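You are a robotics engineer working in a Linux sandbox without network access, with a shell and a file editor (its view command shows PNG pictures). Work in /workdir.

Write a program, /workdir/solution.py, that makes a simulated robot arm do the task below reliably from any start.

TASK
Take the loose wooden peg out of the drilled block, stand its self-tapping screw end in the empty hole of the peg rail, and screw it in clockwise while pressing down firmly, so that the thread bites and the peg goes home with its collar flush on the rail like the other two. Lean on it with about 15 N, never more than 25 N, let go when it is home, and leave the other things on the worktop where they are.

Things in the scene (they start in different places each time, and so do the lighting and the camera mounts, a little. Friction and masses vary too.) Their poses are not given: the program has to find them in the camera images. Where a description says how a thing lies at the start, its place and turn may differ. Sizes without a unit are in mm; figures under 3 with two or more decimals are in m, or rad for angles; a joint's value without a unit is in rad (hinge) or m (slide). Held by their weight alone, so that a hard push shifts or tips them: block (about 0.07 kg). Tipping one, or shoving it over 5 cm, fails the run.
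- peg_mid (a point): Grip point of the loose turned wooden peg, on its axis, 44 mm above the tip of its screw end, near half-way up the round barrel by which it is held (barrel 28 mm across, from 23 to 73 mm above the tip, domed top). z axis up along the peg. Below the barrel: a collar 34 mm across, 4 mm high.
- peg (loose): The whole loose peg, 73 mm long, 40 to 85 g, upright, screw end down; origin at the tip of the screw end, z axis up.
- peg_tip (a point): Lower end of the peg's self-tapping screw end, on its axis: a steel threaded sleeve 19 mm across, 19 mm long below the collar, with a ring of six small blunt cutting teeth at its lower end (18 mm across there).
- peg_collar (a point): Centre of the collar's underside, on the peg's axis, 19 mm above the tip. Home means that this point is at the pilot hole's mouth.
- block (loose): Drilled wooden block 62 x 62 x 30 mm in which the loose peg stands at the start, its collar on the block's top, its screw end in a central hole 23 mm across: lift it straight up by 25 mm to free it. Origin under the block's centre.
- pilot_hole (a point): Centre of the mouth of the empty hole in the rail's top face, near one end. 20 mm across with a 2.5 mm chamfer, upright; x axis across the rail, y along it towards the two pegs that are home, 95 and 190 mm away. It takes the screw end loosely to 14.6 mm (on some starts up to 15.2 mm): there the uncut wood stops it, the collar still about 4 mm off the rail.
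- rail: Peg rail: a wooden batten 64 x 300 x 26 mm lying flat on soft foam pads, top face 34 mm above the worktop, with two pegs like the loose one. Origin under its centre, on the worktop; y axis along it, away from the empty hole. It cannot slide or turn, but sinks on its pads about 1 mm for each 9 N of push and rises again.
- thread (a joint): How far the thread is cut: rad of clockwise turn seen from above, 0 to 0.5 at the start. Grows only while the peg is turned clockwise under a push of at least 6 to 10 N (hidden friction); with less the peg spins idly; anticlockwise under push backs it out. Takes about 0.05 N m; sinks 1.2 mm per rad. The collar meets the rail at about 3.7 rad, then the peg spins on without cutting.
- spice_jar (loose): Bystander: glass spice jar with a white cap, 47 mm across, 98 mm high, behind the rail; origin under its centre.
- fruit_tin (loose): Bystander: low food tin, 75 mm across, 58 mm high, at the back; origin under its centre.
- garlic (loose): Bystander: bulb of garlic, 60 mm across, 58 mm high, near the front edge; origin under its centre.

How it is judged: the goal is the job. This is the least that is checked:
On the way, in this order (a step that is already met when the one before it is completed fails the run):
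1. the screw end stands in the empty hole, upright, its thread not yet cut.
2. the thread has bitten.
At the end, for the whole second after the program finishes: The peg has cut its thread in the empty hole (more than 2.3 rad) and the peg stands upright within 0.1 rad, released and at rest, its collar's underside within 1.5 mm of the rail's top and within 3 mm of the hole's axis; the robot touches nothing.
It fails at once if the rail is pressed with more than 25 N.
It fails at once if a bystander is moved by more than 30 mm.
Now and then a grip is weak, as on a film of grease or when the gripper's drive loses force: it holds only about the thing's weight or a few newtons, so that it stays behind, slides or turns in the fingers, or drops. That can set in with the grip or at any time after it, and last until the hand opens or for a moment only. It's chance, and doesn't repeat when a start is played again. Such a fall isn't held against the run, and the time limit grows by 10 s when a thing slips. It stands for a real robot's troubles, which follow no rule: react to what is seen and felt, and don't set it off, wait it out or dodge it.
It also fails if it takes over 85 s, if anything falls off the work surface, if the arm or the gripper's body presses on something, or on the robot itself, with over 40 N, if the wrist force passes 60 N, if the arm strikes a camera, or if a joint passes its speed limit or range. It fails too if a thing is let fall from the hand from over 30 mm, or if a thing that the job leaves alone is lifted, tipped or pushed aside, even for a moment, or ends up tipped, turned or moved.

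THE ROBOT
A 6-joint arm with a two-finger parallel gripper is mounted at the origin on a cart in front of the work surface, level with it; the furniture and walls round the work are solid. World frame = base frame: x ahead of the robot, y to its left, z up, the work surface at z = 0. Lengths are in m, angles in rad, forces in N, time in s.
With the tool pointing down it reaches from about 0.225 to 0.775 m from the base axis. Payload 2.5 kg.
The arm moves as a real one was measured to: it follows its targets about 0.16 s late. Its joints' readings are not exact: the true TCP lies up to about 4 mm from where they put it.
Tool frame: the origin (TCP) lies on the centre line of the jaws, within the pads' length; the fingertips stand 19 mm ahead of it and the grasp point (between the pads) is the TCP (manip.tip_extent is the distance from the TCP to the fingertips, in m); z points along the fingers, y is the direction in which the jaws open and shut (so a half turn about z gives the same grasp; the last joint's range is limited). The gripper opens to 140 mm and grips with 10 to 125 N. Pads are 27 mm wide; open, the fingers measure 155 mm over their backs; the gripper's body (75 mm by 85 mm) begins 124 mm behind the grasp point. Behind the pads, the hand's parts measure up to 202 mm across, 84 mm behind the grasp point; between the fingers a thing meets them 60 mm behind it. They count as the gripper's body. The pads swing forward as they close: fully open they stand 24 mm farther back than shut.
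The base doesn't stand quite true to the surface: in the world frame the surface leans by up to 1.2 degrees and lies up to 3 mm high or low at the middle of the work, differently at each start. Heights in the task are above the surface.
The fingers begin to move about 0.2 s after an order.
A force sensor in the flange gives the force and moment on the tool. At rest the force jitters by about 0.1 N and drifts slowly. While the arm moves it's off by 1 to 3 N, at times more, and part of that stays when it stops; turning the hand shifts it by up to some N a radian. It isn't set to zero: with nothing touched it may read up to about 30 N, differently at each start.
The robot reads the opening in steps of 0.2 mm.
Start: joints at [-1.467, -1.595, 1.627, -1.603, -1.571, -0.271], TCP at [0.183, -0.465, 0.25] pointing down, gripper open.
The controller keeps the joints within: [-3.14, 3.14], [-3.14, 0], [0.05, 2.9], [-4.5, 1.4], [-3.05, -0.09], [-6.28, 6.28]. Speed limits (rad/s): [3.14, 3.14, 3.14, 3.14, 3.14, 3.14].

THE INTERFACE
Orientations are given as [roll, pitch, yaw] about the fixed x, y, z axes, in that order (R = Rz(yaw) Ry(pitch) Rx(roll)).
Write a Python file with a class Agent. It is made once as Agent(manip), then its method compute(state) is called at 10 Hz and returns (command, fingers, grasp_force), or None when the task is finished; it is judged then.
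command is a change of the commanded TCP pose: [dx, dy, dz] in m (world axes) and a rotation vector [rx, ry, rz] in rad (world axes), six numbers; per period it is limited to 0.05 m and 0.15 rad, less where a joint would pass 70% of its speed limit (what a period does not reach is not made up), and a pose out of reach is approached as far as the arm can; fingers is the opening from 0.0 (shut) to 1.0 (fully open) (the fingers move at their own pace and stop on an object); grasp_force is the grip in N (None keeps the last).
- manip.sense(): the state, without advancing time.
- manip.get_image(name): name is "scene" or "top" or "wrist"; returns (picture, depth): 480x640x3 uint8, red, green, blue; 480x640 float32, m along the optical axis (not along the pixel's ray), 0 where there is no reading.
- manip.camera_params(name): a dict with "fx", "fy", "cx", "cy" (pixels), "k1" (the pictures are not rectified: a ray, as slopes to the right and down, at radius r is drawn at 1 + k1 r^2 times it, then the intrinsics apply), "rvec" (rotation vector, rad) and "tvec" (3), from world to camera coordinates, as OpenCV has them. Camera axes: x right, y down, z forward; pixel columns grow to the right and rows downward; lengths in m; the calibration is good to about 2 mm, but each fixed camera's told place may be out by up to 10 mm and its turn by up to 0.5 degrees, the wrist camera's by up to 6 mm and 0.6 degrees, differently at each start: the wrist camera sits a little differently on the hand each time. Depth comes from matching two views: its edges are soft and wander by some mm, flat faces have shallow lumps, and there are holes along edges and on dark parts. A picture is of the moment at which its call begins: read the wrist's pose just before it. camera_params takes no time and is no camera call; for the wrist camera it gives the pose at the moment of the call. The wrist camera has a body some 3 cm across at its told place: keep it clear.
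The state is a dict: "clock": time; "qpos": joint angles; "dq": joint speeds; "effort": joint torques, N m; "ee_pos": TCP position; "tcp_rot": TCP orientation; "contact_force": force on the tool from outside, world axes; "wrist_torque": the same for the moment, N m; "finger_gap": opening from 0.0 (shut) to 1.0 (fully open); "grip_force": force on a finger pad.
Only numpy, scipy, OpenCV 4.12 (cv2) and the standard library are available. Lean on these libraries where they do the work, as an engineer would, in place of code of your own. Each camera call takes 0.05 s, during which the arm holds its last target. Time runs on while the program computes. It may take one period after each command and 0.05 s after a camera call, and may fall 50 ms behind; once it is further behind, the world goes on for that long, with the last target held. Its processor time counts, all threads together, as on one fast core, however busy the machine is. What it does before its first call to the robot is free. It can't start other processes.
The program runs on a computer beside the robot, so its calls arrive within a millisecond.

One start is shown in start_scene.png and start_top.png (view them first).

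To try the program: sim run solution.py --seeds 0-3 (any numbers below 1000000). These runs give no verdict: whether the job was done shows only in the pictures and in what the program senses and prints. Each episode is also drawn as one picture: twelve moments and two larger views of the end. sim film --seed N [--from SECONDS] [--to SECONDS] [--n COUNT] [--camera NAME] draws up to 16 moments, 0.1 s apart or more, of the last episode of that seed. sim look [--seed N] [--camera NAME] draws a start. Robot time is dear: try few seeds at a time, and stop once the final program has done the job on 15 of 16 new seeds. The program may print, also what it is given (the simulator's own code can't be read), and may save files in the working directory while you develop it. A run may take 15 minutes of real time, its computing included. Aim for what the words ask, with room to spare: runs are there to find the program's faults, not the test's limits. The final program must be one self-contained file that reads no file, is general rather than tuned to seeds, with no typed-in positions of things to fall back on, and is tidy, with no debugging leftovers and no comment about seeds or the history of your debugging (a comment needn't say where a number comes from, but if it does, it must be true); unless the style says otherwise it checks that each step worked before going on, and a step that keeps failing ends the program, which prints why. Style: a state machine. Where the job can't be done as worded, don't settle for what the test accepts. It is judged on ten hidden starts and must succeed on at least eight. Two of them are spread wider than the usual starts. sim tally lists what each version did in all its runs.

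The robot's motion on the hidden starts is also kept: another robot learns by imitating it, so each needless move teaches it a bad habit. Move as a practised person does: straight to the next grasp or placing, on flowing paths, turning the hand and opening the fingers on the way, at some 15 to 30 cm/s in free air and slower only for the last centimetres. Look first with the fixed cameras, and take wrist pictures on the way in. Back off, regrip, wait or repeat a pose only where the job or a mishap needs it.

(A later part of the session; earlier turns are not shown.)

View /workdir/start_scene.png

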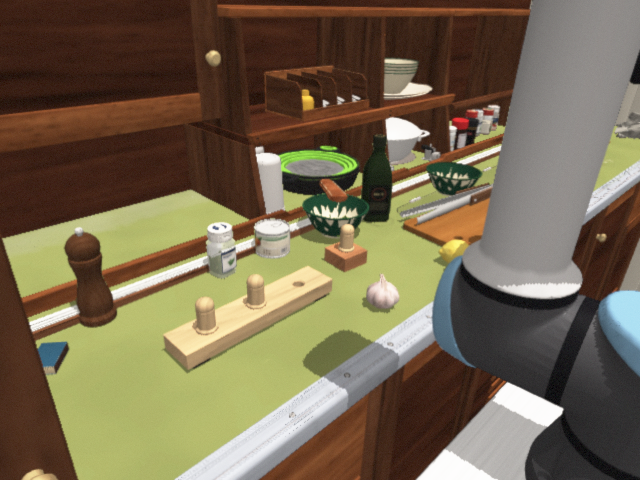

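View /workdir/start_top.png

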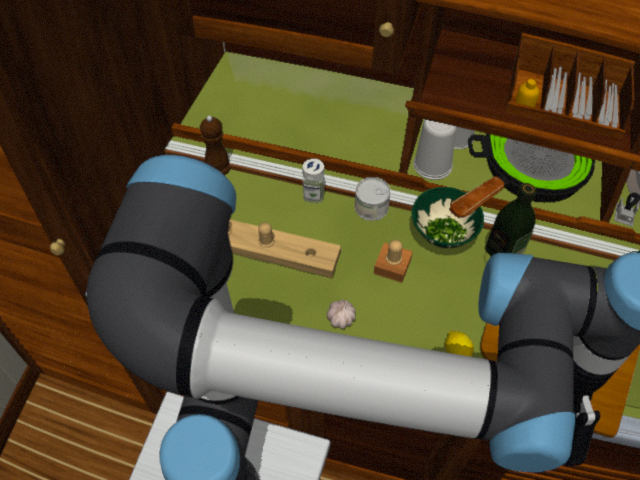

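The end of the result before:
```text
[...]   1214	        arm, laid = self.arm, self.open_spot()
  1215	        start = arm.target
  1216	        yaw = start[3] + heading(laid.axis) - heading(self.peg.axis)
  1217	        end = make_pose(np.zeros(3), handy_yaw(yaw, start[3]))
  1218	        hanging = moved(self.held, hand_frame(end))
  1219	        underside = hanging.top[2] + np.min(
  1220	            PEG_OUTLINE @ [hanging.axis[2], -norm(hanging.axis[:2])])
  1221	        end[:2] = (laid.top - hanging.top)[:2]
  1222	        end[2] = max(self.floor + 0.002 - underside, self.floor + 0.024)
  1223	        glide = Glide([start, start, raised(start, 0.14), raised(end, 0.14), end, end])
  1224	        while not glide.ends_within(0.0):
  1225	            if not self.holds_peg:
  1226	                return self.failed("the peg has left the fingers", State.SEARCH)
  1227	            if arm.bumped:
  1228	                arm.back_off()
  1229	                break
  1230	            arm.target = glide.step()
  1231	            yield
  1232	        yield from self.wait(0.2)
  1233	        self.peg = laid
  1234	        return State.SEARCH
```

```bash
cd /workdir && sed -n '883,982p' solution.py
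```

```text
    def turn_needed(self):
        """The turn that will see the peg standing in the hole home, with some to spare."""
        gap = (self.peg.top - self.hole)[2] - PEG_ABOVE_SEAT
        return np.clip(gap / PITCH, 0.5, 3.5) + SEATING_TURN + 1.0

    def entry_pose(self, yaw):
        """The pose that holds the peg upright just above the hole."""
        pose = make_pose(np.zeros(3), yaw, np.arctan2(self.held.axis[0], self.held.axis[2]))
        pose[:3] = self.hole + ENTRY_HEIGHT * UP - hand_rotation(pose).apply(tip_of(self.held))
        return pose

    def entry_yaw(self):
        """The present yaw, unless a slanted hold makes the hand lean: then one with room."""
        yaw = self.arm.target[3]
        if self.held.axis[2] > 0.95:
            return yaw
        for side in (-2.1, 2.1, -1.6, 1.6):     # back towards the base first, else sideways
            option = handy_yaw(heading(self.hole) + side, yaw)
            if has_room(raised(self.entry_pose(option), -0.01), BARREL, self.obstacles):
                return option
        raise GiveUp("there is no room for the hand to stand the peg up")

    # States.

    def survey(self):
        """Find the worktop, the loose peg and the hole with the fixed cameras."""
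        self.first_views = {name: View(self.manip, name) for name in ("scene", "top")}
        planes, obstacles, top = [], [], None
        for view in self.first_views.values():
            near = work_area(view.cloud())
            planes.append(worktop_plane(near))
            level = frame_on(planes[-1]).inverse()
            view.camera = level.times(view.camera)
            near, points = level.to_parent(near), view.cloud(stride=2, unsmeared=True)
            obstacles.append(points[(points[:, 0] > 0.33) & (points[:, 2] > 0.02)])
            pegs = standing_pegs(near, view.camera.origin)
            self.hole = locate_hole(near, pegs) if self.hole is None else self.hole
            top = locate_loose_peg(near, pegs) if top is None else top
        if top is None or self.hole is None:
            yield
            missing = "loose peg" if top is None else "rail"
            return self.failed(f"the fixed cameras do not find the {missing}", State.SURVEY)
        self.arm.set_work_frame(frame_on(np.mean(planes, axis=0)))
        self.obstacles = around(np.concatenate(obstacles), top, 0.03, 1.0)
        self.peg = Peg(top, -UP)
        return State.REACH

    def reach(self):
        """Swing down over the peg, correcting the aim with wrist pictures."""
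        arm = self.arm
        self.grasp = self.choose_grasp()
        grasp, arm.opening = self.grasp.pose, self.grasp.opening
        upright = is_upright(self.peg)
        if not upright:
            glide = Glide([arm.target, raised(grasp, 0.14), raised(grasp, 0.06), grasp])
        elif norm(arm.target[:2] - grasp[:2]) < 0.1:
            glide = Glide([arm.target, raised(grasp, 0.10), raised(grasp, 0.02), grasp])
        else:
            glide = Glide([arm.target, raised(grasp, 0.12), grasp, grasp])
        look_distances = [0.13, 0.03] if upright else []
        sightings = 0
        while not glide.ends_within(PERIOD):
            if look_distances and norm((arm.hand.origin - self.peg.top)[:2]) < look_distances[0]:
                top = find_standing_peg(self.wrist_view(calibrate=True), self.peg.top, 0.025)
                if top is not None:
                    self.peg, sightings = Peg(top, -UP), sightings + 1
                    glide.aim(make_pose(top - GRIP_BELOW_TOP * UP, grasp[3]))
                    look_distances.pop(0)
            pose = glide.step()
            if upright and not sightings and pose[2] < grasp[2] + 0.06:
                return self.failed("the wrist camera does not see the peg", State.SEARCH)
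            if arm.bumped:
                arm.back_off()
                return self.failed("the hand met something on its way to the peg", State.SEARCH)
            arm.target = pose
            yield
        arm.target = glide.step()
        return State.GRIP

    def grip(self):
        """Close the fingers and check that they stop firmly on the peg."""
        arm = self.arm
        yield
        arm.opening = 0.0
        yield from self.wait(0.3)
        arm.zero_force()
        for _ in range(6):
            yield
            if self.holds_peg and arm.grip_is_firm:
                break
        if not self.holds_peg:
            return self.failed("the fingers did not close on the peg", State.SEARCH)
        self.held = moved(self.peg, hand_frame(arm.target).inverse())
        if not arm.grip_is_firm:
            return self.failed("the grip is weak", State.REGRIP)
        if self.stands_in_hole(self.peg) and is_upright(self.peg):
            return State.INSERT
        return State.CARRY if self.held.axis[2] > 0.5 else State.SHIFT

    def carry_path(self, yaw):
```

```bash
cd /workdir && python3 - <<'E'
s=open('solution.py').read()
s=s.replace("""                if top is not None:
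                    self.peg, sightings = Peg(top, -UP), sightings + 1""","""                if top is not None and self.mount_errors:
                    self.peg, sightings = Peg(top, -UP), sightings + 1""")
s=s.replace("""                return self.failed("the wrist camera does not see the peg", State.SEARCH)
            if arm.bumped:""","""                missing = "peg" if self.mount_errors else "fingertips"
                return self.failed(f"the wrist camera does not see the {missing}", State.SEARCH)
            if arm.bumped:""")
open('solution.py','w').write(s)
print(max(len(l) for l in s.splitlines()))
E
python3 -m py_compile solution.py && md5sum solution.py && sim run solution.py --seeds 2000-2007 | awk '/^ +[0-9.]+ s  [A-Z]+$/{printf "%s@%s ",$3,$1;next}{print}' | grep -v printed
```

```text
100
f91697df93a2f50aacea39fd90117a82  solution.py
seed 2000: ran (14.07 s, 0.12 s of it while the program computed)
  peaks (forces smoothed over 0.04 s; joint_speed as a share of its limit): {'wrist_N': 16.25, 'joint_speed': 0.41}
SURVEY@0.0 REACH@0.0 GRIP@2.9 CARRY@3.4 INSERT@5.5 SCREW@7.4 RELEASE@11.4      12.8 s  the peg is home, its collar 1.00 mm off the rail
seed 2001: ran (13.59 s, 0.14 s of it while the program computed)
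  peaks (forces smoothed over 0.04 s; joint_speed as a share of its limit): {'wrist_N': 15.7, 'joint_speed': 0.41}
SURVEY@0.0 REACH@0.0 GRIP@2.7 CARRY@3.2 INSERT@5.2 SCREW@7.0 RELEASE@10.9      12.3 s  the peg is home, its collar 1.04 mm off the rail
seed 2002: ran (13.91 s, 0.16 s of it while the program computed)
  peaks (forces smoothed over 0.04 s; joint_speed as a share of its limit): {'wrist_N': 15.72, 'joint_speed': 0.41}
SURVEY@0.0 REACH@0.0 GRIP@3.0 CARRY@3.5 INSERT@5.7 SCREW@7.5 RELEASE@11.3      12.6 s  the peg is home, its collar 0.98 mm off the rail
seed 2003: ran (13.84 s, 0.09 s of it while the program computed)
  peaks (forces smoothed over 0.04 s; joint_speed as a share of its limit): {'wrist_N': 15.88, 'joint_speed': 0.41}
SURVEY@0.0 REACH@0.0 GRIP@2.9 CARRY@3.4 INSERT@5.4 SCREW@7.1 RELEASE@11.2      12.5 s  the peg is home, its collar 0.97 mm off the rail
seed 2004: ran (13.75 s, 0.2 s of it while the program computed)
  peaks (forces smoothed over 0.04 s; joint_speed as a share of its limit): {'wrist_N': 16.34, 'joint_speed': 0.41}
SURVEY@0.0 REACH@0.0 GRIP@2.7 CARRY@3.2 INSERT@5.3 SCREW@7.3 RELEASE@11.1      12.4 s  the peg is home, its collar 0.53 mm off the rail
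seed 2005: ran (13.7 s, 0.15 s of it while the program computed)
  peaks (forces smoothed over 0.04 s; joint_speed as a share of its limit): {'wrist_N': 15.79, 'joint_speed': 0.41}
SURVEY@0.0 REACH@0.0 GRIP@3.0 CARRY@3.5 INSERT@5.2 SCREW@7.2 RELEASE@11.1      12.4 s  the peg is home, its collar 0.90 mm off the rail
seed 2006: ran (13.82 s, 0.17 s of it while the program computed)
  peaks (forces smoothed over 0.04 s; joint_speed as a share of its limit): {'wrist_N': 15.59, 'joint_speed': 0.41}
SURVEY@0.0 REACH@0.0 GRIP@3.0 CARRY@3.5 INSERT@5.5 SCREW@7.5 RELEASE@11.2      12.5 s  the peg is home, its collar 0.78 mm off the rail
seed 2007: ran (13.6 s, 0.15 s of it while the program computed)
  peaks (forces smoothed over 0.04 s; joint_speed as a share of its limit): {'wrist_N': 16.6, 'joint_speed': 0.41}
SURVEY@0.0 REACH@0.0 GRIP@2.6 CARRY@3.1 INSERT@5.0 SCREW@6.8 RELEASE@10.9      12.3 s  the peg is home, its collar 0.94 mm off the rail
seed 2000 drawn, picture: /workdir/pics/film_92_2000.png
seed 2001 drawn, picture: /workdir/pics/film_92_2001.png
seed 2002 drawn, picture: /workdir/pics/film_92_2002.png
seed 2003 drawn, picture: /workdir/pics/film_92_2003.png
seed 2004 drawn, picture: /workdir/pics/film_92_2004.png
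seed 2005 drawn, picture: /workdir/pics/film_92_2005.png
seed 2006 drawn, picture: /workdir/pics/film_92_2006.png
seed 2007 drawn, picture: /workdir/pics/film_92_2007.png
8 run
```

```bash
cd /workdir && md5sum solution.py && sim run solution.py --seeds 2008-2015 | awk '/^ +[0-9.]+ s  [A-Z]+$/{printf "%s@%s ",$3,$1;next}{print}' | grep -v printed
```

View /workdir/pics/film_92_2001.png

```text
f91697df93a2f50aacea39fd90117a82  solution.py
seed 2008: ran (14.16 s, 0.11 s of it while the program computed)
  peaks (forces smoothed over 0.04 s; joint_speed as a share of its limit): {'wrist_N': 15.37, 'joint_speed': 0.41}
SURVEY@0.0 REACH@0.0 GRIP@2.7 CARRY@3.2 INSERT@5.6 SCREW@7.5 RELEASE@11.5      12.9 s  the peg is home, its collar 1.02 mm off the rail
seed 2009: ran (13.28 s, 0.13 s of it while the program computed)
  peaks (forces smoothed over 0.04 s; joint_speed as a share of its limit): {'wrist_N': 15.46, 'joint_speed': 0.41}
SURVEY@0.0 REACH@0.0 GRIP@2.9 CARRY@3.4 INSERT@5.1 SCREW@6.9 RELEASE@10.6      12.0 s  the peg is home, its collar 0.67 mm off the rail
seed 2010: ran (15.02 s, 0.12 s of it while the program computed)
  peaks (forces smoothed over 0.04 s; joint_speed as a share of its limit): {'wrist_N': 15.14, 'joint_speed': 0.41}
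SURVEY@0.0 REACH@0.0 GRIP@2.5 CARRY@3.0 INSERT@6.4 SCREW@8.6 RELEASE@12.4      13.7 s  the peg is home, its collar 0.56 mm off the rail
seed 2011: ran (13.97 s, 0.12 s of it while the program computed)
  peaks (forces smoothed over 0.04 s; joint_speed as a share of its limit): {'wrist_N': 17.11, 'joint_speed': 0.41}
SURVEY@0.0 REACH@0.0 GRIP@3.0 CARRY@3.5 INSERT@5.4 SCREW@7.2 RELEASE@11.3      12.7 s  the peg is home, its collar 1.13 mm off the rail
seed 2012: ran (13.66 s, 0.11 s of it while the program computed)
  peaks (forces smoothed over 0.04 s; joint_speed as a share of its limit): {'wrist_N': 15.82, 'joint_speed': 0.41}
SURVEY@0.0 REACH@0.0 GRIP@3.1 CARRY@3.6 INSERT@5.4 SCREW@7.2 RELEASE@11.0      12.4 s  the peg is home, its collar 0.70 mm off the rail
seed 2013: ran (13.85 s)
  peaks (forces smoothed over 0.04 s; joint_speed as a share of its limit): {'wrist_N': 15.99, 'joint_speed': 0.41}
SURVEY@0.0 REACH@0.0 GRIP@2.7 CARRY@3.2 INSERT@5.5 SCREW@7.2 RELEASE@11.2      12.6 s  the peg is home, its collar 0.73 mm off the rail
seed 2014: ran (13.83 s, 0.08 s of it while the program computed)
  peaks (forces smoothed over 0.04 s; joint_speed as a share of its limit): {'wrist_N': 17.04, 'joint_speed': 0.41}
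SURVEY@0.0 REACH@0.0 GRIP@2.9 CARRY@3.4 INSERT@5.2 SCREW@7.2 RELEASE@11.2      12.5 s  the peg is home, its collar 1.10 mm off the rail
seed 2015: ran (14.16 s, 0.06 s of it while the program computed)
  peaks (forces smoothed over 0.04 s; joint_speed as a share of its limit): {'wrist_N': 18.29, 'joint_speed': 0.41}
SURVEY@0.0 REACH@0.0 GRIP@2.7 CARRY@3.2 INSERT@5.3 SCREW@7.1 RELEASE@11.5      12.9 s  the peg is home, its collar 1.07 mm off the rail
seed 2008 drawn, picture: /workdir/pics/film_100_2008.png
seed 2009 drawn, picture: /workdir/pics/film_100_2009.png
seed 2010 drawn, picture: /workdir/pics/film_100_2010.png
seed 2011 drawn, picture: /workdir/pics/film_100_2011.png
seed 2012 drawn, picture: /workdir/pics/film_100_2012.png
seed 2013 drawn, picture: /workdir/pics/film_100_2013.png
seed 2014 drawn, picture: /workdir/pics/film_100_2014.png
seed 2015 drawn, picture: /workdir/pics/film_100_2015.png
8 run
```

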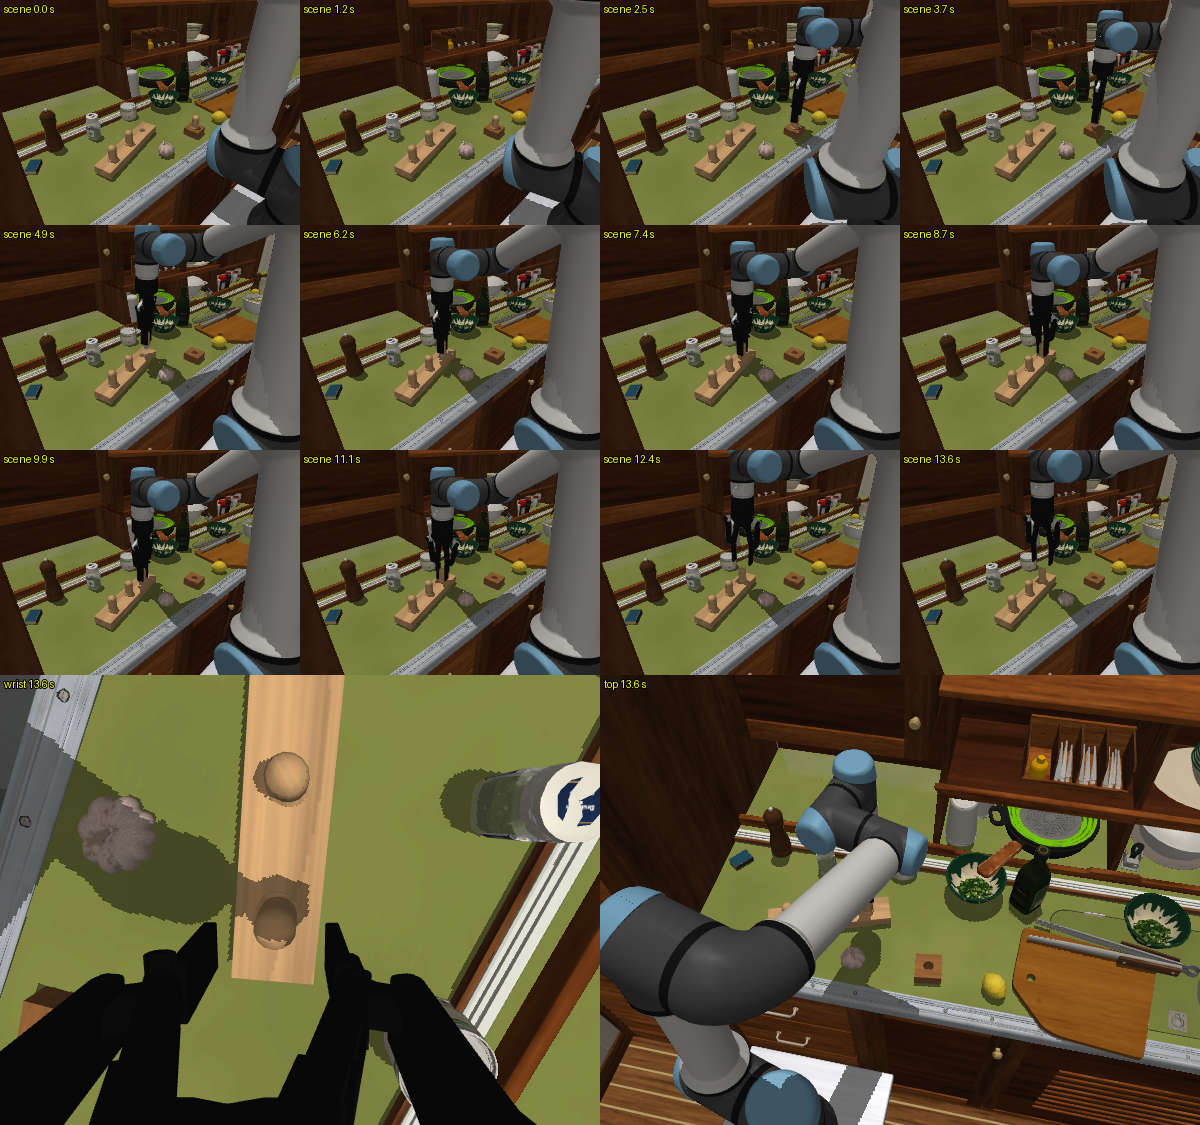

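View /workdir/pics/film_100_2010.png

```bash
cd /workdir && sim tally | tail -40; grep -nE "open\(|import |seed|pickle|TODO" solution.py
```

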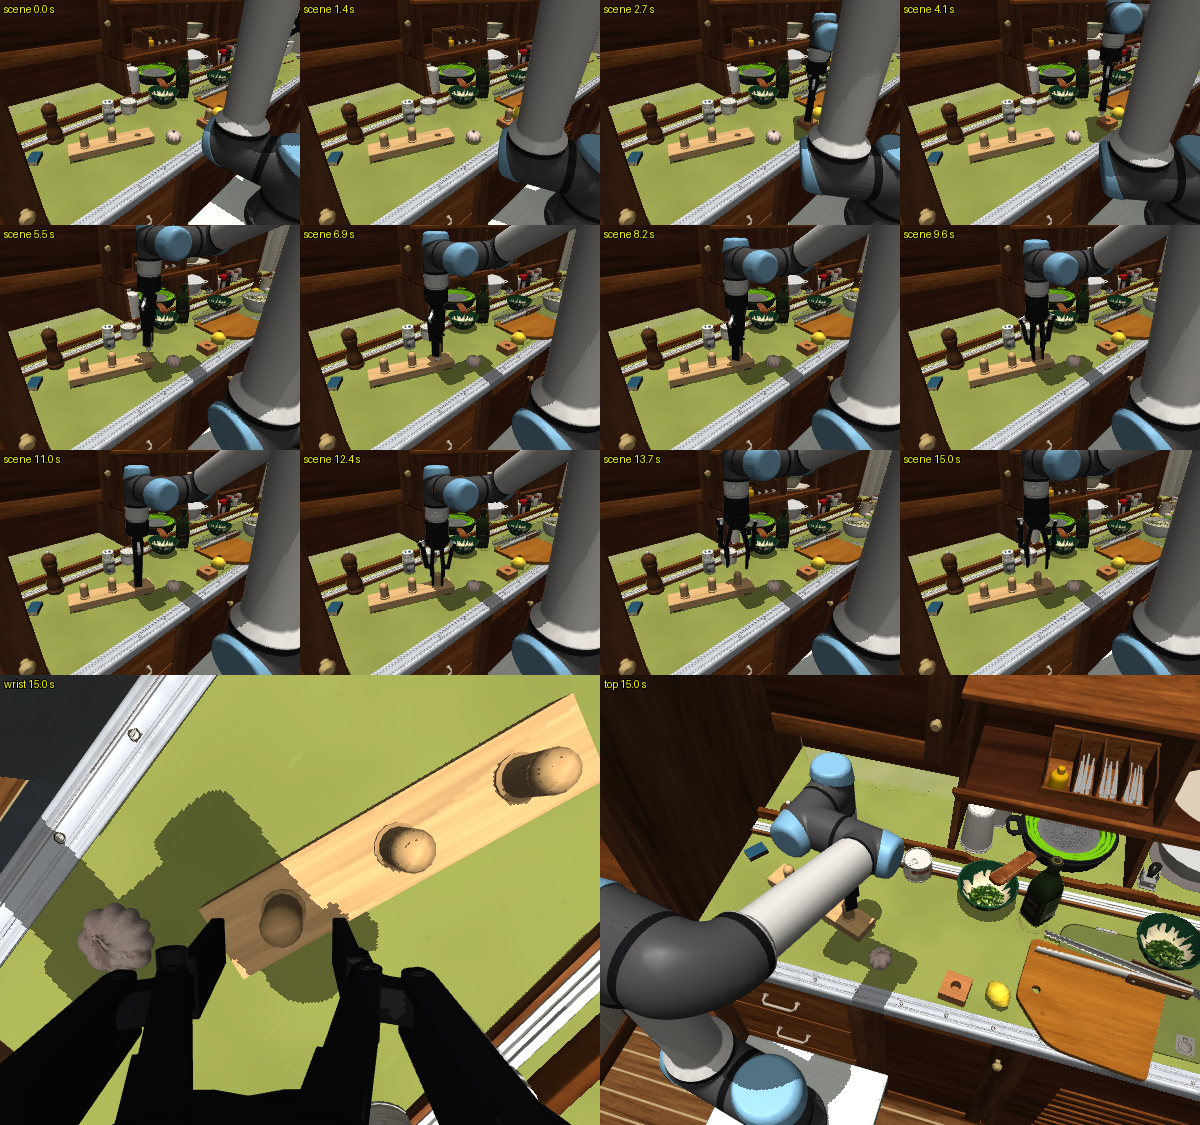

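```text
versions 1-19: 57 runs
version 20, dev/try.py: 1 runs, on seeds 25; peak wrist force 16 N, highest fall 0 mm, largest shift of a thing to be left alone 0 mm
version 21, dev/try.py: 2 runs, on seeds 20-21; peak wrist force 18 N, highest fall 0 mm, largest shift of a thing to be left alone 0 mm
version 22, dev/try.py: 1 runs, on seeds 23; peak wrist force 16 N, highest fall 0 mm, largest shift of a thing to be left alone 0 mm
version 23, dev/try.py: 1 runs, on seeds 23; peak wrist force 16 N, highest fall 0 mm, largest shift of a thing to be left alone 0 mm
version 24, dev/try.py: 1 runs, on seeds 21; peak wrist force 20 N, highest fall 0 mm, largest shift of a thing to be left alone 0 mm
version 25, dev/try.py: 1 runs, on seeds 21; peak wrist force 17 N, highest fall 0 mm, largest shift of a thing to be left alone 0 mm
version 26, dev/try.py: 5 runs, on seeds 18-21,1002; peak wrist force 20 N, highest fall 0 mm, largest shift of a thing to be left alone 0 mm
version 27, solution.py: 8 runs, on seeds 1000-1007; peak wrist force 23 N, highest fall 0 mm, largest shift of a thing to be left alone 0 mm
version 28, dev/try.py: 3 runs, on seeds 21,1002-1003; peak wrist force 19 N, highest fall 0 mm, largest shift of a thing to be left alone 0 mm
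version 29, dev/try.py: 3 runs, on seeds 30-32; peak wrist force 18 N, highest fall 45 mm, largest shift of a thing to be left alone 0 mm
version 30, dev/try.py: 1 runs, on seeds 33; peak wrist force 16 N, highest fall 16 mm, largest shift of a thing to be left alone 0 mm
version 31, solution.py as it stands: 16 runs, on seeds 2000-2015; peak wrist force 18 N, highest fall 0 mm, largest shift of a thing to be left alone 0 mm
11:from collections import Counter, deque, namedtuple
12:from enum import Enum, auto
14:import cv2
15:import numpy as np
16:from scipy import ndimage
17:from scipy.interpolate import BSpline
18:from scipy.optimize import least_squares
19:from scipy.spatial import KDTree
20:from scipy.spatial.transform import Rotation
```

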